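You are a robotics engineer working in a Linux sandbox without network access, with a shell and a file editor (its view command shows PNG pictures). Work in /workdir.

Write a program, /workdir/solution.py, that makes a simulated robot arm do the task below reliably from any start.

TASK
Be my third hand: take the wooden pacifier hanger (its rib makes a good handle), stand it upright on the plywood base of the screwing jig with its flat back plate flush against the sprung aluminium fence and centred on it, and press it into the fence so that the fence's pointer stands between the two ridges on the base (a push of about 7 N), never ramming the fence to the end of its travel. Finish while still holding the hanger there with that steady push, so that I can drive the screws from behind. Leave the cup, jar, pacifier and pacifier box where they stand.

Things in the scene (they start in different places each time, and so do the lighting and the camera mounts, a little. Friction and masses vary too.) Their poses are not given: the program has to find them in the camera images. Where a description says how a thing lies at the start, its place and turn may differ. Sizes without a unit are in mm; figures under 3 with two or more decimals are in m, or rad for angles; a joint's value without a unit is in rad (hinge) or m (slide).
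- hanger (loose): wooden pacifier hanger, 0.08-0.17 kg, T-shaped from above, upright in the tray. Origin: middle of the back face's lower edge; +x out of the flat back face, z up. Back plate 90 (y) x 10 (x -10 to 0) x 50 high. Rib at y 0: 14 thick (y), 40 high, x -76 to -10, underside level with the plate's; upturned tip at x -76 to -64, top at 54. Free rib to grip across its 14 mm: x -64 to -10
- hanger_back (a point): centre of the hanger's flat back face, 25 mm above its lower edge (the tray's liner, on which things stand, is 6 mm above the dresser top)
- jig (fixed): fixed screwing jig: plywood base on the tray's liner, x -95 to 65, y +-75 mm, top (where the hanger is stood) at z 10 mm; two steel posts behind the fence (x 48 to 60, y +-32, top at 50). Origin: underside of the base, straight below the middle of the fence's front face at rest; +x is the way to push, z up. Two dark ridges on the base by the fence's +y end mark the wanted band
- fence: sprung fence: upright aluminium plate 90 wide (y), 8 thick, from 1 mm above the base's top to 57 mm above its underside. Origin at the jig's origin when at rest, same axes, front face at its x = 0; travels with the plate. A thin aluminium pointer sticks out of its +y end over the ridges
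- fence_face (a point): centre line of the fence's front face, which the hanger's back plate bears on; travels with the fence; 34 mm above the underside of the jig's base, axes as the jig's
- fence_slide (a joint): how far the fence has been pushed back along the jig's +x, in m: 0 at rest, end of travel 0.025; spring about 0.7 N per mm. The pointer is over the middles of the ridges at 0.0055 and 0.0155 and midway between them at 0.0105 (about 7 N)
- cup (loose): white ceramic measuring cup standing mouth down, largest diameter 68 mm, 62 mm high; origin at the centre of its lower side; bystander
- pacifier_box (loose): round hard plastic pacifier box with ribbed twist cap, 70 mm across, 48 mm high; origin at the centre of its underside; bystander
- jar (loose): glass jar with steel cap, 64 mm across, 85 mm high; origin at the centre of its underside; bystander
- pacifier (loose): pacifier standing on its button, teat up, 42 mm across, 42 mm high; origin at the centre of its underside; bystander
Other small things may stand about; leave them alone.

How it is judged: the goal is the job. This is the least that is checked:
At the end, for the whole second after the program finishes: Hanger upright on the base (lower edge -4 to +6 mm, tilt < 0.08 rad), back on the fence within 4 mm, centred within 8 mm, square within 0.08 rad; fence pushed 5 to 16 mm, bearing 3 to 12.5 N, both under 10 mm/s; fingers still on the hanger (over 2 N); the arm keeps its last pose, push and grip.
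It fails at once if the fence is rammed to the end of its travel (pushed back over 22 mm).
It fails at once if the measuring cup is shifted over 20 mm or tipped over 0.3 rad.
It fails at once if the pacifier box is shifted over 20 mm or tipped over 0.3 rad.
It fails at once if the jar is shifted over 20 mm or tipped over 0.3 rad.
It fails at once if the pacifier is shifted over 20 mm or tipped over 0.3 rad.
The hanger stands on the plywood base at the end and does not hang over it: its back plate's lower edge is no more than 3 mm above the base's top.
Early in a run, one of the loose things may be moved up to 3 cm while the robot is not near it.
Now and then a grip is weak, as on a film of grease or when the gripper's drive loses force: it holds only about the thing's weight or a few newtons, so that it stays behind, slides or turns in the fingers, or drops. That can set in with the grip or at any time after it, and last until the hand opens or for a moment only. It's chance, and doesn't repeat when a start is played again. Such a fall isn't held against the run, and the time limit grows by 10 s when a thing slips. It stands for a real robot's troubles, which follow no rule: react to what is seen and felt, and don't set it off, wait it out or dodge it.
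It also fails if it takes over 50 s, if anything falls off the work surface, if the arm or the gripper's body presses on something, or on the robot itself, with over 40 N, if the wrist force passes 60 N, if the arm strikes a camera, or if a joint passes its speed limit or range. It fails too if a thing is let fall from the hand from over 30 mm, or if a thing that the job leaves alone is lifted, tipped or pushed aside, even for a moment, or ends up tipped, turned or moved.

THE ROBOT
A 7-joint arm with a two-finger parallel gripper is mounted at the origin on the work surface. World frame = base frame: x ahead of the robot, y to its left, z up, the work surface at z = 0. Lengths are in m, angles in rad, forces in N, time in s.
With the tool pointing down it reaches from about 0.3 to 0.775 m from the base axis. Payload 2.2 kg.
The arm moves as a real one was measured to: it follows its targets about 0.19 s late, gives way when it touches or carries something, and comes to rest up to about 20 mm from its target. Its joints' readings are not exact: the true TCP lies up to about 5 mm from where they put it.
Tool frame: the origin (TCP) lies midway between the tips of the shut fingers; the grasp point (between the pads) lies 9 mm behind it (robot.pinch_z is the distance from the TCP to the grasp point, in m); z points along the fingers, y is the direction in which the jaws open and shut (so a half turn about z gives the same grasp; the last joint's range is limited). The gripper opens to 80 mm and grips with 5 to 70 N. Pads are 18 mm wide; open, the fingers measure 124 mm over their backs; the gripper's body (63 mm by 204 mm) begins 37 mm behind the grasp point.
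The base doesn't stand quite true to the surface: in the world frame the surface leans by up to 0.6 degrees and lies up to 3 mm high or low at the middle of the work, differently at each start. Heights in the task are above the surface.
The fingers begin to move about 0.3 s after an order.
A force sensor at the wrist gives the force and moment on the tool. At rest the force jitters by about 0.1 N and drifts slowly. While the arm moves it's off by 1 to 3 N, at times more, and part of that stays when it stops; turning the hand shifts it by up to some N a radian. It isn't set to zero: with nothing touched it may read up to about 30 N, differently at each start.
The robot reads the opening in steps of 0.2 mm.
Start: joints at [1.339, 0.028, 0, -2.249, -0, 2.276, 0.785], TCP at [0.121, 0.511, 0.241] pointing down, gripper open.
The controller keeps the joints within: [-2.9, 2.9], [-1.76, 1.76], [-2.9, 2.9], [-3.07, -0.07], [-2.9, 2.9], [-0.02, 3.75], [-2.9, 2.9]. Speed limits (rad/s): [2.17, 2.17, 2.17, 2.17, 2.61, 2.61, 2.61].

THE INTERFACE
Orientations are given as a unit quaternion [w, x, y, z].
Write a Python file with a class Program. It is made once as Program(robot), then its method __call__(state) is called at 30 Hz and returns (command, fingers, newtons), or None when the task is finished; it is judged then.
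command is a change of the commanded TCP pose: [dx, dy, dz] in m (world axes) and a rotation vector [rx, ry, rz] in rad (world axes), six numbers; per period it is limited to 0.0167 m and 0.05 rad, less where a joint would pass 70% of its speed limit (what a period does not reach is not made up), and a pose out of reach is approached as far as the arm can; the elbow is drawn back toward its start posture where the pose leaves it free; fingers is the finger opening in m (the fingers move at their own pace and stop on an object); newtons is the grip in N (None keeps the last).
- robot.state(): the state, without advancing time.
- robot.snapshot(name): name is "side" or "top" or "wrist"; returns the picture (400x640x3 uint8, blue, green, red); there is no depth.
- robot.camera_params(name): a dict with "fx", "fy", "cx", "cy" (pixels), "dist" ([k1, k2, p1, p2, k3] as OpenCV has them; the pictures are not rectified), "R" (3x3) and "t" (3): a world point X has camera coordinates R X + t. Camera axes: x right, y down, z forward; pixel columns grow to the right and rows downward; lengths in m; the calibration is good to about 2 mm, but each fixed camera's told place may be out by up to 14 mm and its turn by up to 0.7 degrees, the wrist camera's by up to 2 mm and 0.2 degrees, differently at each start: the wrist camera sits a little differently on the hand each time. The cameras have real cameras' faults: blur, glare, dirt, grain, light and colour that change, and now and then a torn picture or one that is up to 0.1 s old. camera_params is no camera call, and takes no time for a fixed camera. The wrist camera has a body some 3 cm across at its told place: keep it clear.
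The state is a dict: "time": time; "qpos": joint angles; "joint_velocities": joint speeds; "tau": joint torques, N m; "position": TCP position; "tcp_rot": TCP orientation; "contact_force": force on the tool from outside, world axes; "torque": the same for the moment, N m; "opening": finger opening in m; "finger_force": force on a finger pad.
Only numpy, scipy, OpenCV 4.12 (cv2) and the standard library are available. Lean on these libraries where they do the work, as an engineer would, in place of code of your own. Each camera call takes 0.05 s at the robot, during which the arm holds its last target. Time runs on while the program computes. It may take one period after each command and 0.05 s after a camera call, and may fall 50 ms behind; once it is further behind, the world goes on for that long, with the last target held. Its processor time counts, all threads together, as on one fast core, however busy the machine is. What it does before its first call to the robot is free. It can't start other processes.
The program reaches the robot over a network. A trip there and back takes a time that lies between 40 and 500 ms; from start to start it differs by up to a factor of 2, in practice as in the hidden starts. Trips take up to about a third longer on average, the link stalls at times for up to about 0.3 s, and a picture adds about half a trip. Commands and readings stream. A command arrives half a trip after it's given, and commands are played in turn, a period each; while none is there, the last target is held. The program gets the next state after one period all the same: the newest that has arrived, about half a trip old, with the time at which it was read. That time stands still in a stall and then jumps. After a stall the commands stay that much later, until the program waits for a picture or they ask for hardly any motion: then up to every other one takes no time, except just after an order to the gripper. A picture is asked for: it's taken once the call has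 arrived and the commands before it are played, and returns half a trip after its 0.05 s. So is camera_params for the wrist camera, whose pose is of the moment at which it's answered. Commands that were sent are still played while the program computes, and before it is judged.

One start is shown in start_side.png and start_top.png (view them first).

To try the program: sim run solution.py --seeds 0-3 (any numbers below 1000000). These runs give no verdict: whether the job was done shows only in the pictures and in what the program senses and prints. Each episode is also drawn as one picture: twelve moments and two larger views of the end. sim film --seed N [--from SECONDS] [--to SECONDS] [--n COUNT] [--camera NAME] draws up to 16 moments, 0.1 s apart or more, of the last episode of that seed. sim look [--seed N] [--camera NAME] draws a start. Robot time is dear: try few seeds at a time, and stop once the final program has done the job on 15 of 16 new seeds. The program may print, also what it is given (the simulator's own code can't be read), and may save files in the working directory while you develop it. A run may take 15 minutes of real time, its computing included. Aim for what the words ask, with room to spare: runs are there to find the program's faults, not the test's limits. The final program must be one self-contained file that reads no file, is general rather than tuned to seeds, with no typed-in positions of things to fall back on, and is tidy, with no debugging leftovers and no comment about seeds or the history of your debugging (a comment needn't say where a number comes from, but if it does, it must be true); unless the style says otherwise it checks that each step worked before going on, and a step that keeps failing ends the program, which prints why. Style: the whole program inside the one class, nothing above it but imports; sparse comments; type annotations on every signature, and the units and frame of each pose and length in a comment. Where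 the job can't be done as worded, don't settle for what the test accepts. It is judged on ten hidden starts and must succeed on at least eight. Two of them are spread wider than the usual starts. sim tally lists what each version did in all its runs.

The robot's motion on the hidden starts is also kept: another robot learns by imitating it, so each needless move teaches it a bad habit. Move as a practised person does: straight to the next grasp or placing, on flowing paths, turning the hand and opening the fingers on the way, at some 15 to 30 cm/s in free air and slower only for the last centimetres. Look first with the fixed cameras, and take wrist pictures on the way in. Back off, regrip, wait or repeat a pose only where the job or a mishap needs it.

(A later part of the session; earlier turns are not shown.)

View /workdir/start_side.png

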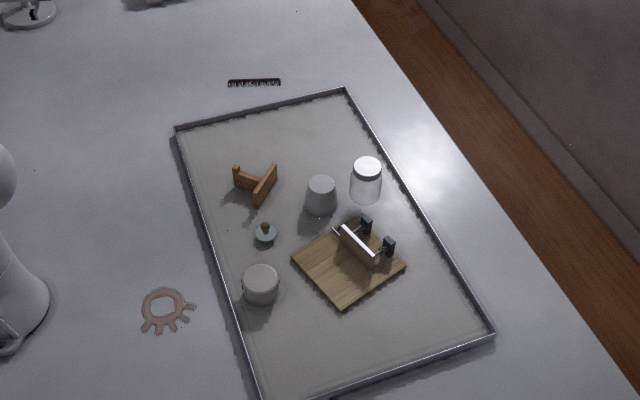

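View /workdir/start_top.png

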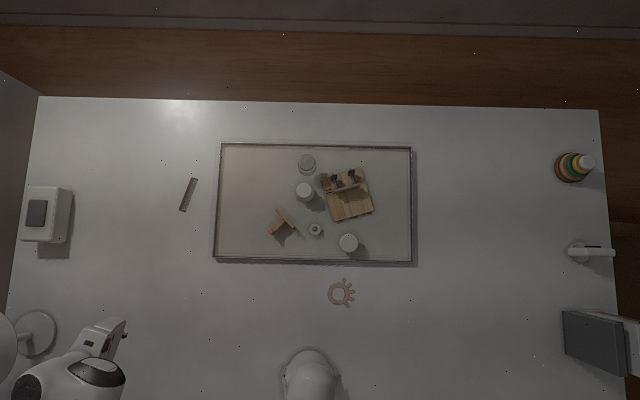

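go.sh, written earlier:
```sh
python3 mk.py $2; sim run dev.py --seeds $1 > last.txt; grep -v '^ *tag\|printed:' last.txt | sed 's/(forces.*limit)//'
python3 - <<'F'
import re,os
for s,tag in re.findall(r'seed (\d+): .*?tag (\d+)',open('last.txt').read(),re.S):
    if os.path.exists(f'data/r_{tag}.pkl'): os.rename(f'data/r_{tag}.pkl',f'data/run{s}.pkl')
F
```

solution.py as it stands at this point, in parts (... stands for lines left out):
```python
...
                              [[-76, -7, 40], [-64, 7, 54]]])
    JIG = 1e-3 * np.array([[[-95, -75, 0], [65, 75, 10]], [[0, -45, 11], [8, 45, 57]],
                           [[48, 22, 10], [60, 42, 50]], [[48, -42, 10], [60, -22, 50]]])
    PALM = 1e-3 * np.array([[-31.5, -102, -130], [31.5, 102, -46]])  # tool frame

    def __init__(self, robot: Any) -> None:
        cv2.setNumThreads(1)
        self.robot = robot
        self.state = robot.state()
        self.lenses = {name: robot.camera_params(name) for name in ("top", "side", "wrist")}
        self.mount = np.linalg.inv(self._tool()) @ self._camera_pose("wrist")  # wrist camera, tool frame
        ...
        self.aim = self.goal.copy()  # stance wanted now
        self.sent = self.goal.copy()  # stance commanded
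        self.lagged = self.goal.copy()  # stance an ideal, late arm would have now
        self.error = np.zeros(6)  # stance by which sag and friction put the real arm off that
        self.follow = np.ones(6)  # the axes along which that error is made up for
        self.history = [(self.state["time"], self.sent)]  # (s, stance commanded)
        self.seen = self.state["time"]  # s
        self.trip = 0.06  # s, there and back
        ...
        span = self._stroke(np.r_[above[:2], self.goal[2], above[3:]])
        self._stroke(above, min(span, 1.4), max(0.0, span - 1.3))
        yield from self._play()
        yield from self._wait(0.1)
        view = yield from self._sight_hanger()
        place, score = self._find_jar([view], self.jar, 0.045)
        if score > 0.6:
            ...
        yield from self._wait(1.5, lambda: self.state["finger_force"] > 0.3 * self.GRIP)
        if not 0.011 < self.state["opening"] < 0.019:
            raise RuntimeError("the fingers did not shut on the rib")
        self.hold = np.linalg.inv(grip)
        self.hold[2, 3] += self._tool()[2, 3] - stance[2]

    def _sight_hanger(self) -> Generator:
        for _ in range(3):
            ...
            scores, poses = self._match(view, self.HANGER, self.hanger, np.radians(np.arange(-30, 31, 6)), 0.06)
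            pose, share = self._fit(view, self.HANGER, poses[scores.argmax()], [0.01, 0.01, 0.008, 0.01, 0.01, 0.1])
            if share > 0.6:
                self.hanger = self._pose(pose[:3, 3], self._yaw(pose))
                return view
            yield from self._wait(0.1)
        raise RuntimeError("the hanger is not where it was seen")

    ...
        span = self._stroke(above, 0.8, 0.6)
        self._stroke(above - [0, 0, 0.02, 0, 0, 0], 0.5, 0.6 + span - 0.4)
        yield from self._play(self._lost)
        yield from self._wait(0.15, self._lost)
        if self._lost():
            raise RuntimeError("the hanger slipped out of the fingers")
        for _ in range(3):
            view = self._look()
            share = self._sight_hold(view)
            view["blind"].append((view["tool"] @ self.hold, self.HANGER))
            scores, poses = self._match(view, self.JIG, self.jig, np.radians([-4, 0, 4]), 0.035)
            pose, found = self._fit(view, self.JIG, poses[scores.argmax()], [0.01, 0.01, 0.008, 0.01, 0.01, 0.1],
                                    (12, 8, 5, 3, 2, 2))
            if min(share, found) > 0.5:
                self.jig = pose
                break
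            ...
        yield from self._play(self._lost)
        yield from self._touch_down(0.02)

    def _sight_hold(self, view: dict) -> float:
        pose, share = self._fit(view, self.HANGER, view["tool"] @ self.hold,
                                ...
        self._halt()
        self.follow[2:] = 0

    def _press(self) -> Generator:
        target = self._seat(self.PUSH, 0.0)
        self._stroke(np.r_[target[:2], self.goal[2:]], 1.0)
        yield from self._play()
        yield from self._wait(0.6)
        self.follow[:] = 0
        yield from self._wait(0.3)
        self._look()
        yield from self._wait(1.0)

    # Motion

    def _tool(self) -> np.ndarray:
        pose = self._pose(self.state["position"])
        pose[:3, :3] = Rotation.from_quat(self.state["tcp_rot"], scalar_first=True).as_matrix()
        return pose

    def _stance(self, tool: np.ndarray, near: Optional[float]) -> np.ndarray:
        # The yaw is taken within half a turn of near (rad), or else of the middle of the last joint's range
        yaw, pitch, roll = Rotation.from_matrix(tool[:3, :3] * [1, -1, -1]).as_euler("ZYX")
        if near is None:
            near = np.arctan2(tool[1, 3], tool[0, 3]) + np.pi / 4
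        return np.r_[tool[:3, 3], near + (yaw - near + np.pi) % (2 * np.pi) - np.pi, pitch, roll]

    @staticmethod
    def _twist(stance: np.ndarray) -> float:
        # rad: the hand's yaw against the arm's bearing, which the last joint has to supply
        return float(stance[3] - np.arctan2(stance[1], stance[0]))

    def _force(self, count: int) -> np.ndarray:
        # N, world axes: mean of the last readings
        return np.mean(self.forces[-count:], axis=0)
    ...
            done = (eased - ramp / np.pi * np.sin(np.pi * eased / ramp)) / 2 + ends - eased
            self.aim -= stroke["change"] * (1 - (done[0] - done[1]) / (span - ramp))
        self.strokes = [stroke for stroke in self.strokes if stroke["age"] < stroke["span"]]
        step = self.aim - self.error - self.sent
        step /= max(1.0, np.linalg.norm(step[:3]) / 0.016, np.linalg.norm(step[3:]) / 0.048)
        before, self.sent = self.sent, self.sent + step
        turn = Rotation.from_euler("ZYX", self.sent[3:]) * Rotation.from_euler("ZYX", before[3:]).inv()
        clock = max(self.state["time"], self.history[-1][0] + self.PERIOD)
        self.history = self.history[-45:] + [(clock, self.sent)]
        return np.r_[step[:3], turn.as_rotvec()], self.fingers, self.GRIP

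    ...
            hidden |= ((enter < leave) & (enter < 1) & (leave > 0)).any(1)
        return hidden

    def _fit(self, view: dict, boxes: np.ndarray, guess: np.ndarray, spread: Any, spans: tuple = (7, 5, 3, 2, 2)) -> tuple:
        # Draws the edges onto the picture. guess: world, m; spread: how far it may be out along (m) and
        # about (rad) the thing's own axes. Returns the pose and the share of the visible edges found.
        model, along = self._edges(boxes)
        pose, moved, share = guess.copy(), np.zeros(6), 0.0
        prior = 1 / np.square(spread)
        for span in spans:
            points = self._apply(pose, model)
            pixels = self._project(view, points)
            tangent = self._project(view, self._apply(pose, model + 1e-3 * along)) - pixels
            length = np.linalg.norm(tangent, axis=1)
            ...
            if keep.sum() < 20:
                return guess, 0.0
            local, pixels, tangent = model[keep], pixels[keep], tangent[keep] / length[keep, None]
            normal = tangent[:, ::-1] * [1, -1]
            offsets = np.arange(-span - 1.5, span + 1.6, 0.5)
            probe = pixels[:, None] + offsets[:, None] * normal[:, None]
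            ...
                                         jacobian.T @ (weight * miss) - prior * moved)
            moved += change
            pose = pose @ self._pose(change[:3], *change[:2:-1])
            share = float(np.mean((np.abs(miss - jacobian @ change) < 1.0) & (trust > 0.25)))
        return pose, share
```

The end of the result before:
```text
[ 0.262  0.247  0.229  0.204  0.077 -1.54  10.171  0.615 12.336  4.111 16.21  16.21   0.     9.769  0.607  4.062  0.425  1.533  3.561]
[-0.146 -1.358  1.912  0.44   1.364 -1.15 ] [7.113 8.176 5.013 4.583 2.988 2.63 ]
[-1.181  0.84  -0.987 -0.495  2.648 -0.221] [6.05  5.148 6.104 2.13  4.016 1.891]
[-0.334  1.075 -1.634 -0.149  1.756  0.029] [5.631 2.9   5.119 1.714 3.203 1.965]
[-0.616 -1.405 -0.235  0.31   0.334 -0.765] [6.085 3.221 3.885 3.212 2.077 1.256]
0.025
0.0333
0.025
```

```bash
cd /workdir; cat > ed.py <<'E'
import re
def rep(name,new,f='solution.py'):
    s=open(f).read()
    m=re.search(r'(    @staticmethod\n)?    def %s\(.*?(?=\n\n    (def |@static|# [A-Z][a-z ]*\n\n)|\Z)'%name,s,re.S)
    assert m,name
    s=s[:m.start()]+new.strip('\n')+s[m.end():]
    open(f,'w').write(s.rstrip('\n')+'\n')
def sub(a,b,f='solution.py'):
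    s=open(f).read();assert s.count(a)==1,(a,s.count(a));open(f,'w').write(s.replace(a,b))
E
python3 - <<'E'
from ed import *
sub('''# tool frame

    def __init__''','''# tool frame
    # Per joint: the link before it (offset m, length m, twist in quarter turns), and how far friction holds it back (rad)
    LINKS = ((0, 0.333, 0), (0, 0, -1), (0, 0.316, 1), (0.0825, 0, 1), (-0.0825, 0.384, -1), (0, 0, 1), (0.088, 0, 1))
    DRAG = 1e-3 * np.array([3, 10, 3, 12, 5, 14, 15])

    def __init__''')
sub('''        self.follow = np''','''        self.drive = self.goal.copy()  # stance commanded, before the lead against friction
        self.heading = np.zeros(7)  # the way each joint last turned, -1 to 1
        self.follow = np''')
sub("self.sent)]  # (s, stance commanded)","self.drive)]  # (s, stance)")
sub("self.error = np.zeros(6)  #","self.error = np.array([0, 0, -0.004, 0, 0, 0])  #")
rep('_observe','''
    def _jacobian(self) -> np.ndarray:
        # Change of stance (m, rad) per rad of each joint
        frame, axes, places = np.eye(4), [], []
        for (offset, length, twist), angle in zip(self.LINKS, self.state["qpos"]):
            c, s, k = np.cos(angle), np.sin(angle), 1 - abs(twist)
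            frame = frame @ [[c, -s, 0, offset], [k * s, k * c, -twist, -twist * length],
                             [twist * s, twist * c, k, k * length], [0, 0, 0, 1]]
            axes.append(frame[:3, 2])
            places.append(frame[:3, 3])
        turns = (np.array(axes) @ self._pose([0, 0, 0], self.aim[3])[:3, :3])[:, ::-1]
        return np.c_[np.cross(axes, self.state["position"] - np.array(places)), turns].T

    def _speed(self) -> float:
        # m/s of the TCP, counting turns at a 0.1 m radius
        return float(np.linalg.norm(self._jacobian() @ self.state["joint_velocities"] * [1, 1, 1, 0.1, 0.1, 0.1]))

    def _observe(self) -> None:
        elapsed = self.state["time"] - self.seen
        if elapsed <= 0:
            return
        self.seen = self.state["time"]
        self.forces = self.forces[-30:] + [np.array(self.state["contact_force"])]
        times, stances = map(np.array, zip(*self.history))
        due = np.array([np.interp(self.seen - 0.15 - self.trip, times, axis) for axis in stances.T])
        pull = due - self.lagged
        self.lagged = self.lagged + pull * (1 - np.exp(-elapsed / 0.08))
        scale = np.array([1, 1, 1, 0.2, 0.2, 0.2])
        off, pull = (self._stance(self._tool(), self.lagged[3]) - self.lagged - self.error) * scale, pull * scale
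        off -= pull * (pull @ off) / (pull @ pull + 0.003 ** 2)  # being late along the path is no sag
        rate = 4.0 / (1 + np.linalg.norm(pull) / 0.005 + self._speed() / 0.04)
        limit = np.array([0.04, 0.04, 0.04, 0.15, 0.1, 0.1])
        self.error += self.follow * np.clip(off, -0.008, 0.008) / scale * rate * min(elapsed, 0.07)
        self.error = np.clip(self.error, -limit, limit)
''')
sub('''        step = self.aim - self.error - self.sent
''','''        jacobian, drive = self._jacobian(), self.aim - self.error
        self.heading = np.clip(self.heading + np.linalg.pinv(jacobian) @ (drive - self.drive) / 0.004, -1, 1)
        self.drive = drive
        step = drive + jacobian @ (self.DRAG * self.heading) - self.sent
''')
sub("[(clock, self.sent)]","[(clock, self.drive)]")
sub('''        yield from self._wait(0.1)
        view = yield from self._sight''','''        yield from self._wait(0.8, lambda: self._speed() < 0.05)
        view = yield from self._sight''')
sub('''        self.hold = np.linalg.inv(grip)
        self.hold[2, 3] += self._tool()[2, 3] - stance[2]
''','''        grip[[0, 2], 3] += ((self._tool()[:3, 3] - stance[:3]) @ self.hanger[:3, :3])[[0, 2]]
        self.hold = np.linalg.inv(grip)
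''')
sub("yield from self._wait(0.15, self._lost)","yield from self._wait(0.8, lambda: self._lost() or self._speed() < 0.04)")
sub('''            scores, poses = self._match(view, self.JIG, self.jig, np.radians([-4, 0, 4]), 0.035)
            pose, found = self._fit(view, self.JIG, poses[scores.argmax()], [0.01, 0.01, 0.008, 0.01, 0.01, 0.1],
                                    (12, 8, 5, 3, 2, 2))
''','''            guess = self._scan(view, self.JIG, [self.jig], (0.036, 0.036, 0), 0.002)
            pose, found = self._fit(view, self.JIG, guess, [0.01, 0.01, 0.008, 0.01, 0.01, 0.1])
''')
sub('''                self.hanger = self._pose(pose[:3, 3], self._yaw(pose))
''','''                self.hanger = self._pose(pose[:3, 3], self._yaw(pose))
                self.jig[2, 3] = self.hanger[2, 3]
''')
rep('_sight_hold','''
    def _sight_hold(self, view: dict, boxes: np.ndarray) -> float:
        guess = self._scan(view, boxes, [view["tool"] @ self.hold], (0.008, 0.002, 0.006), 0.001)
        pose, share = self._fit(view, boxes, guess, [0.004, 0.002, 0.004, 0.03, 0.05, 0.03], (8, 6, 4, 3, 3))
        if share > 0.5:
            self.hold = np.linalg.inv(view["tool"]) @ pose
        return share
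''')
sub("self._sight_hold(view)","self._sight_hold(view, self.HANGER)")
rep('_press','''
    def _press(self) -> Generator:
        along = self.jig[:3, 0]
        self._stroke(self.goal - [0, 0, 0.001, 0, 0, 0], 0.2)
        for attempt in range(4):
            target = self._seat(self.PUSH, 0.0)
            self.follow[:2] = 1
            give = 0.005 * along[:2] * (attempt == 0)
            self._stroke(np.r_[target[:2], self.goal[2:]], 1.0 if attempt == 0 else 0.4)
            for tick in range(90):
                if tick >= 15 and tick < 30:
                    self.error[:2] -= give / 15
                self.error[2] += np.clip(3.0 - (self._force(3) - self.rest)[2], -3, 3) * 0.0015 * self.PERIOD
                short = (target[:3] - self.state["position"]) @ along
                if not self.strokes and abs(short) < 0.0012:
                    break
                yield self._command()
            self.follow[:] = 0
            yield from self._wait(0.15)
            view = self._look()
            both = np.concatenate([self.HANGER, self.JIG[1:2] - [0, 0, 0.01]])
            share = self._sight_hold(view, both)
            view["blind"].append((view["tool"] @ self.hold, both))
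            pose, found = self._fit(view, self.JIG[[0, 2, 3]], self.jig, [0.002, 0.002, 0.002, 0.005, 0.005, 0.01], (6, 4, 3, 3))
            local = np.linalg.inv(pose) @ view["tool"] @ self.hold
            print(round(share, 2), round(found, 2), (local[:3, 3] * 1e3).round(1), np.round([self._yaw(local), local[2, 0], local[2, 1]], 3),
                  ((self._force(5) - self.rest) @ self.jig[:3, :3]).round(1), self.state["finger_force"])
            break
        yield from self._wait(1.0)
''')
sub('''    def _fit(self''','''    def _outline(self, view: dict, boxes: np.ndarray, pose: np.ndarray, edges: tuple) -> tuple:
        # The visible edge points (thing's frame, m), their pixels and their directions in the picture
        model, along = edges
        points = self._apply(pose, model)
        pixels = self._project(view, points)
        tangent = self._project(view, self._apply(pose, model + 1e-3 * along)) - pixels
        length = np.linalg.norm(tangent, axis=1)
        keep = ~self._hidden(view, points, [(pose, boxes)] + view["blind"]) & (length > 0.3 * np.median(length))
        keep &= np.all((pixels > 6) & (pixels < [634, 394]), axis=1)
        return model[keep], pixels[keep], tangent[keep] / length[keep, None]

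    @staticmethod
    def _grain(colour: np.ndarray) -> np.ndarray:
        # Edge direction at each pixel, as the cosine and sine of the doubled angle; near zero where there is none
        colour = cv2.GaussianBlur(cv2.log(colour), (0, 0), 0.8)
        cos = sin = power = 0.0
        for layer in (colour[..., 1], 2 * (colour[..., 2] - colour[..., 0])):
            gx, gy = cv2.Sobel(layer, -1, 1, 0) / 8, cv2.Sobel(layer, -1, 0, 1) / 8
            cos, sin, power = cos + gx * gx - gy * gy, sin + 2 * gx * gy, power + gx * gx + gy * gy
        return np.dstack([cos, sin]) / (power + 6 * np.median(power[::4, ::4]) + 2e-5)[..., None]

    def _scan(self, view: dict, boxes: np.ndarray, guesses: list, reach: Any, step: float) -> np.ndarray:
        # The guess that lies best on the picture's edges when shifted up to reach (m) along its own axes
        if "grain" not in view:
            view["grain"] = self._grain(view["colour"])
        edges = self._edges(boxes)
        shifts = np.array(list(itertools.product(*(np.arange(-round(r / step), round(r / step) + 1) for r in reach))))
        best = -np.inf, guesses[0]
        for guess in guesses:
            local, _, tangent = self._outline(view, boxes, guess, edges)
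            if len(local) < 20:
                continue
            every = slice(None, None, 1 + len(local) // 90)
            moves = step * shifts @ guess[:3, :3].T
            pixels = self._project(view, self._apply(guess, local[every]) + moves[:, None])
            tx, ty = tangent[every].T
            scores = np.sum(cv2.remap(view["grain"], pixels, None, cv2.INTER_LINEAR)
                            * np.c_[ty * ty - tx * tx, -2 * tx * ty], axis=2).mean(1)
            if scores.max() > best[0]:
                best = scores.max(), self._pose(moves[scores.argmax()]) @ guess
        return best[1]

    def _fit(self''')
s=open('solution.py').read()
a=s.index("            points = self._apply(pose, model)\n            pixels");b=s.index("            normal = tangent[:, ::-1]")
s=s[:a]+'''            local, pixels, tangent = self._outline(view, boxes, pose, edges)
            if len(local) < 20:
                return guess, 0.0
'''+s[b:]
s=s.replace("        model, along = self._edges(boxes)\n        pose, moved","        edges = self._edges(boxes)\n        pose, moved")
s=s.replace("< 1.0) & (trust","< 0.55 * span) & (trust")
open('solution.py','w').write(s)
E
bash go.sh 0-5; python3 show.py 3 0 1 2 3 4 5; python3 show.py log 0 3.9 7 3;python3 show.py log 0 9.3 15 3
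```

View /workdir/m.png

```text
seed 0: ran (17.71 s, 0.41 s of it while the program computed)
  peaks : {'wrist_N': 10.12, 'joint_speed': 0.55}
    0.86 0.92 [11.1 -0.  10.2] [ 0.008 -0.001 -0.004] [-10.1  -1.1   4. ] 44.316163721888415
seed 1: ran (16.19 s, 0.43 s of it while the program computed)
  peaks : {'wrist_N': 9.13, 'joint_speed': 0.55}
    0.76 0.86 [10.5 -0.4 12.1] [-0.006 -0.033  0.011] [-8.5 -1.2  3.6] 44.94105041027069
seed 2: ran (17.3 s, 0.41 s of it while the program computed)
  peaks : {'wrist_N': 10.98, 'joint_speed': 0.37}
    0.85 0.85 [11.1 -0.3  9.5] [ 0.009 -0.009 -0.012] [-9.7 -2.6  4.7] 43.77056567796686
seed 3: ran (15.99 s, 0.42 s of it while the program computed)
  peaks : {'wrist_N': 10.21, 'joint_speed': 0.34}
    0.89 0.83 [10.6  0.3 10.9] [-0.004 -0.007  0.012] [-9.9 -0.5  3.8] 44.99011516571045
seed 4: ran (17.94 s, 0.34 s of it while the program computed)
  peaks : {'wrist_N': 9.66, 'joint_speed': 0.55}
    0.91 0.88 [10.8  0.1  9.3] [ 0.005 -0.002 -0.003] [-8.4 -1.8  4.1] 44.862027168273926
seed 5: ran (16.97 s, 0.34 s of it while the program computed)
  peaks : {'wrist_N': 9.69, 'joint_speed': 0.47}
    0.84 0.89 [ 9.5 -0.2  9.2] [-0.008 -0.006  0.005] [-8.3  0.7  3.9] 44.57145094871521
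seed 0 drawn, picture: /workdir/pics/film_36_0.png
seed 1 drawn, picture: /workdir/pics/film_36_1.png
seed 2 drawn, picture: /workdir/pics/film_36_2.png
seed 3 drawn, picture: /workdir/pics/film_36_3.png
seed 4 drawn, picture: /workdir/pics/film_36_4.png
seed 5 drawn, picture: /workdir/pics/film_36_5.png
6 run
0 4.7 3 0.84 [ 569.1 -245.6    5.7   95.4   -0.    -0. ] d [-0.4  1.1 -0.3 -0.4 -0.  -0. ]
   jar [646.  -16.6  90.7] 0.14 [44.   4.  -0.3]
0 10.1 3 0.88 [597.9 132.9  92.2 -18.6   1.   -0. ] d [0.7 0.9 2.2 1.4 0.8 0.4]
0 10.1 4 0.74 [615.  123.5   8.  -18.7  -0.1  -0.1] d [ 0.7 -0.5  2.3  1.5 -0.1 -0.1]
0 15.3 4 0.86 [624.5 119.9  17.3 -18.2  -0.1  -0.5] d [ 1.3  0.  -0.2  0.7 -1.6 -0.1]
0 15.3 3 0.92 [614.  123.4   7.1 -18.7  -0.2  -0.2] d [-1.  -0.4 -0.9  0.  -0.1 -0.1]
1 3.7 3 0.95 [655.4 108.5   2.2 -58.5   0.    0. ] d [ 1.4 -0.7 -3.8  0.5  0.   0. ]
   jar [456.5  -2.4  87.2] 0.42 [22.   2.  -3.8]
1 8.5 3 0.92 [ 519.4 -198.    82.2   18.     1.6    0.8] d [-0.4 -0.1 -0.3 -0.1  0.5 -0.2]
1 8.5 4 0.79 [ 546.7 -206.9    4.    18.7    0.2   -0.2] d [-0.5  0.1  1.8  0.4  0.2 -0.2]
1 13.8 4 0.76 [ 556.3 -203.5   15.6   18.4    2.1    0.5] d [ 0.8 -0.7  2.6 -0.5  1.3 -0.1]
1 13.8 3 0.86 [ 546.2 -206.5    3.5   18.8    0.2   -0.1] d [-0.4  0.6 -0.5  0.1  0.   0.1]
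2 4.5 3 0.93 [ 532.9 -182.3    0.8 -132.5   -0.1    0. ] d [-3.4 -0.1 -5.2 -0.4 -0.1  0. ]
   jar [477.7 -56.7  85.8] 0.72 [-10.   -8.   -5.2]
2 9.5 3 0.78 [625.6  81.3  89.9 -16.6  -0.3   2.8] d [-0.2  1.1 -0.9  0.9 -0.8  2.5]
2 9.5 4 0.85 [630.2  65.1   4.2 -16.   -0.1   0.1] d [ 0.1  0.2  3.3  0.9 -0.1  0.1]
2 14.9 4 0.85 [640.2  62.7  13.9 -15.3   0.3  -0.6] d [ 1.3  0.1  0.5 -0.1 -1.   0.2]
2 14.9 3 0.85 [629.6  66.    4.4 -15.9  -0.2   0.1] d [-0.8  0.7  0.2  0.1 -0.1  0. ]
3 3.8 3 0.99 [682.3 102.3   2.1   3.6   0.1  -0. ] d [ 1.4  1.5 -3.9  2.3  0.1 -0. ]
   jar [468.7  77.   87.1] 0.12 [ 36.  -42.   -3.9]
3 8.3 3 1.00 [ 477.7 -143.4   84.8    2.4    1.7    0.5] d [-0.2  0.5 -0.1 -0.   0.4 -0.2]
3 8.3 4 0.72 [ 500.1 -139.6    1.2    3.9   -0.1   -0.2] d [-0.1 -1.7 -0.9  0.7 -0.1 -0.2]
3 13.6 4 0.89 [ 510.5 -138.2   11.5    3.7    0.1    0.3] d [ 0.2 -0.5 -0.  -0.3 -0.8 -0.1]
3 13.6 3 0.83 [ 500.  -139.3    0.5    4.    -0.2   -0.4] d [-0.1  0.2 -0.7  0.1 -0.2 -0.2]
4 4.9 3 0.81 [ 665.9 -197.2    3.6  129.5    0.3   -0. ] d [-1.1  1.6 -2.4  0.7  0.3 -0. ]
   jar [570.2 -39.6  88.6] 0.23 [ -4.  -44.   -2.4]
4 10.6 3 0.92 [559.7 197.2  84.4 -17.    1.9  -1.1] d [-0.7  1.1 -0.1  0.5  1.4  0.2]
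4 10.6 4 0.68 [593.1 196.6   5.3 -16.2   0.1  -0.2] d [ 0.9 -1.7  1.7  1.5  0.1 -0.2]
4 15.6 4 0.91 [602.7 193.4  14.  -15.8   0.1  -0.4] d [ 1.1 -0.1  0.5  0.1 -1.3  0.1]
4 15.6 3 0.88 [592.3 196.2   4.8 -16.1  -0.   -0.3] d [-0.6 -0.6 -0.5  0.1 -0.1 -0.1]
5 3.8 3 0.95 [572.7 200.5   0.8 141.    0.3   0. ] d [-2.3  1.2 -5.2  1.   0.3  0. ]
   jar [504.5 -48.8  85.8] 0.56 [  2.  -14.   -5.2]
5 9.3 3 0.85 [ 501.1 -210.3   90.3   -7.     1.3   -0.4] d [-0.4  0.1 -0.2  0.9  1.   0.3]
5 9.3 4 0.83 [ 525.1 -224.2    0.5   -8.2   -0.1   -0. ] d [ 0.  -1.9 -0.3  1.1 -0.1 -0. ]
5 14.5 4 0.84 [ 534.2 -225.     9.2   -8.4    0.3    0.4] d [ 0.3 -0.7 -0.3 -0.5 -0.9 -0. ]
5 14.5 3 0.89 [ 524.8 -223.5    0.    -8.    -0.     0.1] d [-0.4  0.7 -0.4  0.2  0.   0.2]
3.90 _pick/_play [ 556.7 -241.2  144.7   95.3    0.     0. ] [-50.6  77.2  58.4  -2.3  -1.3  -1.8] e [ 1.   1.  -1.6] F [-0.4 -0.3 -1.2] 39.9 0.0
4.00 _pick/_play [ 564.  -253.7  134.5   95.6    0.     0. ] [-43.4  63.7  55.5  -2.   -0.5  -1.5] e [ 0.9  0.8 -1.4] F [-1.8  1.1 -0.1] 39.9 0.0
4.10 _pick/_play [ 567.4 -259.6  127.8   95.8    0.     0. ] [-33.   44.1  47.9  -1.6   0.3  -1.2] e [ 0.8  0.6 -1.2] F [ 0.1 -1.2  0.3] 39.9 0.0
4.20 _pick/_play [ 568.1 -260.9  124.7   95.8    0.     0. ] [-22.1  24.4  35.4  -0.9   0.9  -0.7] e [ 0.7  0.4 -0.9] F [ 0.7 -1.8  1. ] 39.9 0.0
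4.30 _pick/_play [ 568.1 -260.9  124.    95.8    0.     0. ] [-13.5  10.2  20.8  -0.4   1.2  -0.1] e [ 0.6  0.2 -0.8] F [ 0.2 -1.1 -0.2] 39.9 0.0
4.40 _pick/_wait [ 568.1 -260.9  124.    95.8    0.     0. ] [-8.2  2.6  8.2 -0.1  1.2  0.5] e [ 0.2  0.  -0.7] F [-1.1 -0.2 -0.8] 39.9 0.0
4.50 _pick/_wait [ 568.1 -260.9  124.    95.8    0.     0. ] [-4.9  0.4  0.3 -0.   1.   0.7] e [-0.3  0.  -0.7] F [-0.5 -0.3 -1. ] 39.9 0.0
4.78 _pick/_play [ 568.4 -262.1  123.9   95.8    0.     0. ] [ 0.3  3.9 -3.4  0.1  0.   0.2] e [-0.3  0.8 -1.8] F [-0.8 -0.1 -0.1] 39.9 0.0
4.87 _pick/_play [ 569.6 -268.4  122.    95.7    0.     0. ] [-0.4  9.9 -1.5  0.2 -0.1  0.1] e [-0.   1.3 -2.5] F [-0.9 -0.1 -0.1] 39.9 0.0
4.97 _pick/_play [ 571.5 -277.9  115.3   95.5    0.     0. ] [-2.  18.7  4.9  0.5 -0.2  0.1] e [ 0.3  1.6 -3.2] F [-0.8  0.2 -0.2] 39.9 0.0
5.08 _pick/_play [ 572.7 -284.2  102.7   95.4    0.     0. ] [-3.7 23.2 16.7  0.7 -0.3  0.1] e [ 0.3  1.8 -3.6] F [-0.6  0.3 -0.6] 39.9 0.0
5.17 _pick/_play [ 572.9 -285.4   85.5   95.4    0.     0. ] [-4.6 19.3 33.1  0.5 -0.4  0. ] e [ 0.2  1.9 -3.8] F [-1.3 -0.4 -0.2] 39.9 0.0
5.27 _pick/_play [ 572.9 -285.4   66.4   95.4    0.     0. ] [-4.  11.7 49.8  0.  -0.4 -0.2] e [ 0.1  2.  -3.9] F [-0.1 -1.   1. ] 39.9 0.0
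5.38 _pick/_play [ 572.9 -284.8   49.1   95.4    0.     0. ] [-3.3  3.3 57.9 -0.4 -0.4 -0.4] e [-0.   2.  -3.9] F [-0.7 -0.1  1.4] 39.9 0.0
5.47 _pick/_play [ 572.6 -281.8   36.6   95.4    0.     0. ] [-3.1 -2.8 54.5 -0.5 -0.3 -0.3] e [-0.2  2.  -3.8] F [-0.9 -0.4  1. ] 39.9 0.0
5.58 _pick/_play [ 572.1 -277.1   29.9   95.4    0.     0. ] [-3.  -7.3 41.2 -0.4 -0.2 -0.1] e [-0.3  2.  -3.8] F [-1.  -0.1  1.2] 39.9 0.0
5.67 _pick/_play [ 571.8 -274.1   27.9   95.4    0.     0. ] [-4.8 -7.5 22.3 -0.2 -0.3  0.3] e [-0.5  2.1 -3.8] F [-0.  -0.1  0.7] 39.9 0.0
5.78 _pick/_play [ 571.7 -273.5   27.9   95.4    0.     0. ] [-8.1 -3.3  3.7  0.  -0.7  1. ] e [-0.9  2.2 -3.8] F [-0.9 -0.9 -1. ] 39.9 0.0
5.88 _pick/_wait [ 571.7 -273.5   27.9   95.4    0.     0. ] [-8.9  1.5 -7.5  0.4 -0.8  1.3] e [-1.6  2.1 -4. ] F [-0.5 -0.3 -0.8] 39.9 0.0
5.97 _pick/_wait [ 571.7 -273.5   27.9   95.4    0.     0. ] [ -7.9   4.9 -10.8   0.5  -0.8   1.3] e [-2.7  2.6 -5.3] F [-0.6  0.2 -0.2] 39.9 0.0
6.08 _pick/_wait [ 571.7 -273.5   27.9   95.4    0.     0. ] [ -6.3   5.7 -10.7   0.5  -0.6   1.1] e [-3.9  3.8 -7.3] F [-0.7  0.8 -0.2] 39.9 0.0
6.17 _pick/_wait [ 571.7 -273.5   27.9   95.4    0.     0. ] [-4.4  4.7 -9.9  0.3 -0.4  0.9] e [-4.4  4.5 -8.6] F [-1.3  0.3  0.2] 39.9 0.0
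6.28 _pick/_wait [ 571.7 -273.5   27.9   95.4    0.     0. ] [-0.9  2.4 -6.8  0.2 -0.1  0.4] e [-4.4  4.6 -9.2] F [-1.5  0.3 -0.6] 35.9 0.0
6.38 _pick/_wait [ 571.7 -273.5   27.9   95.4    0.     0. ] [ 3.1 -0.2 -1.6  0.1  0.2 -0.2] e [-4.1  4.6 -9.3] F [-0.1 -0.  -0.2] 26.8 0.0
6.47 _pick/_wait [ 571.7 -273.5   27.9   95.4    0.     0. ] [ 5.3 -2.   3.2  0.   0.3 -0.6] e [-3.4  4.4 -9. ] F [-1.5  0.3 -0. ] 16.7 0.2
6.58 _carry/_play [ 571.7 -273.5   28.8   95.4    0.     0. ] [ 5.9 -2.9  4.3  0.   0.3 -0.8] e [-2.1  3.7 -7.8] F [-1.   0.1 -1.4] 13.9 44.3
6.67 _carry/_play [ 571.7 -273.5   35.1   95.4    0.     0. ] [ 5.5 -2.8 -2.5 -0.   0.2 -0.7] e [-1.1  3.2 -6.8] F [-0.7  0.4 -1.5] 13.9 44.3
6.78 _carry/_play [ 571.7 -273.5   49.4   95.4    0.     0. ] [  4.8  -2.5 -17.7  -0.1   0.2  -0.6] e [-0.5  2.8 -6.3] F [-0.3 -0.   0.9] 13.9 44.3
6.88 _carry/_play [ 571.7 -273.5   70.9   95.4    0.     0. ] [  4.   -2.5 -39.   -0.    0.2  -0.3] e [ 0.   2.5 -6.2] F [-0.5  0.6 -1.6] 13.9 44.3
6.97 _carry/_play [ 571.7 -273.5   95.1   95.4    0.     0. ] [  2.3  -3.  -60.9   0.1   0.2   0.2] e [ 0.1  2.3 -6.2] F [-1.   0.3 -2.8] 13.9 44.3
9.31 _carry/_play [572.8 135.4 135.2 -17.8   0.    0. ] [ -4.  -45.9   3.5  13.3   0.4   0.1] e [ 3.   1.2 -6.3] F [ 0.8 -2.4 -2.6] 13.9 44.3
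9.41 _carry/_play [572.8 141.8 128.2 -19.6   0.    0. ] [ -4.6 -32.2  12.3   9.7   0.1   0.2] e [ 2.9  1.3 -6.2] F [ 0.4 -1.5  0.4] 13.9 44.3
9.45 _carry/_play [572.8 143.7 121.2 -20.2   0.    0. ] [ -4.9 -26.5  19.7   8.2   0.1   0.2] e [ 2.8  1.3 -6.1] F [ 1.2 -1.  -0.4] 13.9 44.3
9.61 _carry/_play [572.8 143.8 118.2 -20.2   0.    0. ] [-5.5 -5.9 20.3  2.9  0.   0.2] e [ 2.4  1.5 -5.8] F [ 2.3 -1.3 -0. ] 13.9 44.3
9.71 _carry/_wait [572.8 143.8 118.1 -20.2   0.    0. ] [-5.7 -1.2 15.9  1.3  0.2  0. ] e [ 2.   1.8 -5.5] F [ 0.7 -1.4 -1.8] 13.9 44.3
9.81 _carry/_wait [572.8 143.8 118.1 -20.2   0.    0. ] [-5.3 -0.8  9.9  0.5  0.2 -0.1] e [ 1.5  2.  -5.2] F [ 1.1 -2.1 -1.6] 13.9 44.3
9.91 _carry/_wait [572.8 143.8 118.1 -20.2   0.    0. ] [-5.  -1.1  4.6  0.2  0.3 -0.3] e [ 0.9  1.8 -4.8] F [ 0.8 -1.7 -2.1] 13.9 44.3
10.25 _carry/_play [573.  143.5 118.1 -20.2  -0.   -0. ] [-2.9 -0.6  1.5  0.2  0.3 -0.3] e [-0.3  1.4 -4.4] F [ 0.8 -1.8 -1.6] 13.9 44.3
10.35 _carry/_play [573.8 141.6 117.5 -20.2  -0.3  -0.1] [-3.4  1.2  2.4  0.1  0.4 -0.1] e [-0.8  1.2 -4. ] F [ 1.1 -2.2 -1.7] 13.9 44.3
10.45 _carry/_play [575.1 138.9 113.7 -20.1  -0.6  -0.3] [-4.2  4.1  6.4  0.1  0.7  0.1] e [-1.1  1.1 -3.7] F [ 0.9 -1.5 -1.9] 13.9 44.3
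10.55 _carry/_play [576.  137.1 104.9 -20.1  -0.8  -0.4] [-4.   4.8 15.   0.1  0.7  0.2] e [-1.2  1.  -3.4] F [ 1.  -1.6 -1.2] 13.9 44.3
10.65 _carry/_play [576.1 136.7  91.8 -20.1  -0.8  -0.4] [-2.5  2.3 26.9  0.3  0.4 -0. ] e [-1.3  0.8 -3.2] F [ 1.4 -2.3 -0.7] 13.9 44.3
10.75 _carry/_play [576.1 136.7  77.  -20.1  -0.8  -0.4] [-0.9 -0.8 37.5  0.3  0.  -0.2] e [-1.3  0.6 -3. ] F [ 0.9 -2.8 -0.2] 13.9 44.3
10.85 _carry/_play [576.1 136.7  63.9 -20.1  -0.8  -0.4] [-0.1 -2.5 42.   0.3 -0.1 -0.2] e [-1.2  0.4 -3. ] F [ 0.7 -2.9 -1.3] 13.9 44.3
10.95 _carry/_play [576.1 136.7  55.1 -20.1  -0.8  -0.4] [-0.6 -2.4 37.5  0.3 -0.1 -0.2] e [-1.2  0.2 -2.9] F [ 2.3 -2.8 -1.4] 13.9 44.3
11.05 _carry/_play [576.1 136.7  51.3 -20.1  -0.8  -0.4] [-1.8 -1.3 26.   0.5 -0.1 -0.3] e [-1.3  0.2 -2.9] F [ 2.4 -1.6 -1.6] 13.9 44.3
11.15 _carry/_play [576.1 136.7  50.7 -20.1  -0.8  -0.4] [-2.9 -0.5 12.5  0.6 -0.1 -0.4] e [-1.5  0.1 -2.9] F [ 0.2 -1.7 -2.8] 13.9 44.3
11.25 arry/_touch_down/_play [576.1 136.7  50.4 -20.1  -0.8  -0.4] [-3.1 -0.2  2.8  0.7  0.  -0.4] e [-1.7  0.1 -2.9] F [ 0.8 -1.5 -2.2] 13.9 44.3
11.35 arry/_touch_down/_play [576.1 136.7  48.8 -20.1  -0.8  -0.4] [-2.5 -0.1 -0.4  0.7  0.  -0.5] e [-2.1  0.1 -3.2] F [ 0.5 -1.8 -2.3] 13.9 44.3
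11.45 arry/_touch_down/_play [576.1 136.7  47.2 -20.1  -0.8  -0.4] [-1.3  0.   0.6  0.7  0.  -0.4] e [-2.4  0.1 -3.9] F [ 1.  -2.  -2.4] 13.9 44.3
11.55 arry/_touch_down/_play [576.1 136.7  45.6 -20.1  -0.8  -0.4] [-0.1  0.2  3.   0.6 -0.1 -0.2] e [-2.3  0.1 -4.1] F [ 1.  -1.7 -1.6] 13.9 44.3
11.65 arry/_touch_down/_play [576.1 136.7  44.  -20.1  -0.8  -0.4] [ 0.6  0.1  5.   0.5 -0.1 -0.1] e [-2.2  0.2 -3.9] F [ 1.1 -1.7 -1.2] 13.9 44.3
11.75 arry/_touch_down/_play [576.1 136.7  42.3 -20.1  -0.8  -0.4] [ 0.7 -0.1  6.3  0.5 -0.1 -0.1] e [-2.   0.1 -3.5] F [ 1.2 -2.2 -1.4] 13.9 44.3
11.84 arry/_touch_down/_play [576.1 136.7  40.7 -20.1  -0.8  -0.4] [ 0.6 -0.3  7.   0.4 -0.  -0. ] e [-1.9  0.1 -3.2] F [ 1.  -2.2 -1.5] 13.9 44.3
11.95 arry/_touch_down/_play [576.1 136.7  39.1 -20.1  -0.8  -0.4] [ 0.4 -0.5  6.7  0.3 -0.  -0. ] e [-1.9  0.  -2.9] F [ 2.  -2.1 -1.8] 13.9 44.3
12.05 arry/_touch_down/_play [576.1 136.7  37.5 -20.1  -0.8  -0.4] [ 0.2 -0.5  6.3  0.  -0.   0. ] e [-1.9 -0.1 -2.6] F [-0.4 -1.1  6.2] 13.9 44.3
12.15 _press [576.2 136.7  37.  -20.1  -0.8  -0.4] [ 0.3 -0.3  6.8 -0.1 -0.   0.1] e [-1.8 -0.1 -2.8] F [ 0.6 -2.4  1.4] 13.9 44.3
12.25 _press [577.1 136.4  36.5 -20.1  -0.8  -0.4] [-0.5 -0.1  7.3 -0.2 -0.   0.1] e [-1.7 -0.2 -2.8] F [ 0.3 -2.2  2.3] 13.9 44.3
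12.35 _press [579.  135.7  36.5 -20.1  -0.8  -0.4] [-2.4  0.6  7.2 -0.2 -0.   0.1] e [-1.6 -0.2 -3. ] F [-0.  -2.2  2.8] 13.9 44.3
12.45 _press [582.1 134.7  36.5 -20.1  -0.8  -0.4] [-5.5  1.6  7.2 -0.1 -0.   0.1] e [-1.6 -0.3 -3.2] F [-0.7 -2.1  3.5] 13.9 44.3
12.54 _press [585.8 133.4  36.5 -20.1  -0.8  -0.4] [-9.2  2.9  7.2 -0.1  0.   0.1] e [-1.8 -0.3 -3.6] F [-0.9 -1.8  4.4] 13.9 44.2
12.65 _press [589.6 132.2  36.5 -20.1  -0.8  -0.4] [-12.9   4.2   7.2   0.    0.1   0.2] e [-3.1  0.2 -4. ] F [-1.3 -1.4  4.4] 13.9 44.3
12.75 _press [592.7 131.1  36.5 -20.1  -0.8  -0.4] [-14.5   4.9   7.2   0.    0.1   0.2] e [-4.3  0.6 -4.4] F [-1.7 -1.3  4.3] 13.9 44.3
12.85 _press [594.6 130.5  36.5 -20.1  -0.8  -0.4] [-13.1   4.5   7.2  -0.1   0.1   0.2] e [-5.5  1.  -4.9] F [-1.4 -1.3  3.6] 13.9 44.3
12.95 _press [595.4 130.2  36.5 -20.1  -0.8  -0.4] [-10.    3.4   7.2  -0.2   0.1   0.1] e [-6.6  1.4 -5.2] F [-2.6 -1.5  4.7] 13.9 44.3
13.04 _press [595.5 130.1  36.5 -20.1  -0.8  -0.4] [-8.1  2.8  7.2 -0.3  0.4  0. ] e [-7.8  1.8 -5.7] F [-4.  -1.2  5. ] 13.9 44.3
13.14 _press [595.5 130.1  36.5 -20.1  -0.8  -0.4] [-7.2  2.5  7.2 -0.3  0.6 -0.1] e [-8.3  2.  -6.1] F [-5.2 -1.1  4.8] 13.9 44.3
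13.25 _press [595.5 130.1  36.5 -20.1  -0.8  -0.4] [-6.7  2.3  7.2 -0.3  0.7 -0.1] e [-9.4  2.3 -6.6] F [-5.7 -0.9  4.5] 13.9 44.3
13.35 _press [595.5 130.1  36.5 -20.1  -0.8  -0.4] [-6.2  2.2  7.2 -0.3  0.8 -0.1] e [-10.6   2.7  -7. ] F [-6.  -1.   4.4] 13.9 44.3
13.45 _press [595.5 130.1  36.5 -20.1  -0.8  -0.4] [-5.8  2.   7.2 -0.3  0.8 -0.2] e [-11.6   3.1  -7.5] F [-6.6 -0.5  4.3] 13.9 44.3
13.55 _press [595.5 130.1  36.5 -20.1  -0.8  -0.4] [-5.3  1.8  7.2 -0.3  0.9 -0.2] e [-12.5   3.4  -7.9] F [-6.7 -0.4  3.9] 13.9 44.3
13.65 _press [595.5 130.1  36.5 -20.1  -0.8  -0.4] [-4.8  1.6  7.2 -0.3  0.9 -0.2] e [-13.3   3.7  -8.4] F [-6.9 -0.8  3.5] 13.9 44.3
13.75 _press [595.5 130.1  36.5 -20.1  -0.8  -0.4] [-4.3  1.4  7.2 -0.3  1.  -0.2] e [-14.    3.9  -8.7] F [-6.8 -0.6  3.5] 13.9 44.3
13.85 _press [595.5 130.1  36.5 -20.1  -0.8  -0.4] [-3.8  1.3  7.3 -0.3  1.  -0.2] e [-14.8   4.2  -9.1] F [-7.2 -0.5  3.5] 13.9 44.3
13.95 _press [595.5 130.1  36.5 -20.1  -0.8  -0.4] [-3.5  1.1  7.3 -0.3  1.1 -0.2] e [-15.4   4.4  -9.4] F [-7.8 -0.4  3.4] 13.9 44.3
14.05 _press [595.5 130.1  36.5 -20.1  -0.8  -0.4] [-3.1  1.   7.3 -0.3  1.1 -0.3] e [-16.    4.5  -9.7] F [-7.7 -0.   3.2] 13.9 44.3
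14.15 _press [595.5 130.1  36.5 -20.1  -0.8  -0.4] [-2.7  0.9  7.4 -0.3  1.2 -0.3] e [-16.5   4.7 -10. ] F [-7.8  0.1  3. ] 13.9 44.3
14.25 _press [595.5 130.1  36.5 -20.1  -0.8  -0.4] [-2.4  0.8  7.4 -0.3  1.2 -0.3] e [-16.9   4.9 -10.3] F [-7.8 -0.2  3. ] 13.9 44.3
14.35 _press [595.5 130.1  36.5 -20.1  -0.8  -0.4] [-2.2  0.7  7.4 -0.3  1.3 -0.3] e [-17.4   5.  -10.6] F [-7.9 -0.2  2.8] 13.9 44.3
14.45 _press [595.5 130.1  36.5 -20.1  -0.8  -0.4] [-2.   0.6  7.4 -0.3  1.3 -0.3] e [-17.7   5.1 -10.9] F [-8.1 -0.3  2.6] 13.9 44.3
14.55 _press [595.5 130.1  36.5 -20.1  -0.8  -0.4] [-1.8  0.5  7.4 -0.3  1.3 -0.3] e [-18.1   5.2 -11.1] F [-8.2 -0.3  2.7] 13.9 44.3
14.65 _press [595.5 130.1  36.5 -20.1  -0.8  -0.4] [-1.7  0.5  7.5 -0.3  1.4 -0.3] e [-18.4   5.3 -11.3] F [-8.3 -0.4  2.4] 13.9 44.3
14.75 _press [595.5 130.1  36.5 -20.1  -0.8  -0.4] [-1.5  0.4  7.5 -0.3  1.4 -0.3] e [-18.7   5.4 -11.5] F [-8.4 -0.3  2.3] 13.9 44.3
14.85 _press [595.5 130.1  36.5 -20.1  -0.8  -0.4] [-1.4  0.4  7.5 -0.3  1.4 -0.3] e [-19.    5.4 -11.7] F [-8.4 -0.2  2.2] 13.9 44.3
14.94 _press [595.5 130.1  36.5 -20.1  -0.8  -0.4] [-1.3  0.3  7.5 -0.3  1.5 -0.3] e [-19.2   5.5 -11.8] F [-8.5 -0.3  2.2] 13.9 44.3
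```

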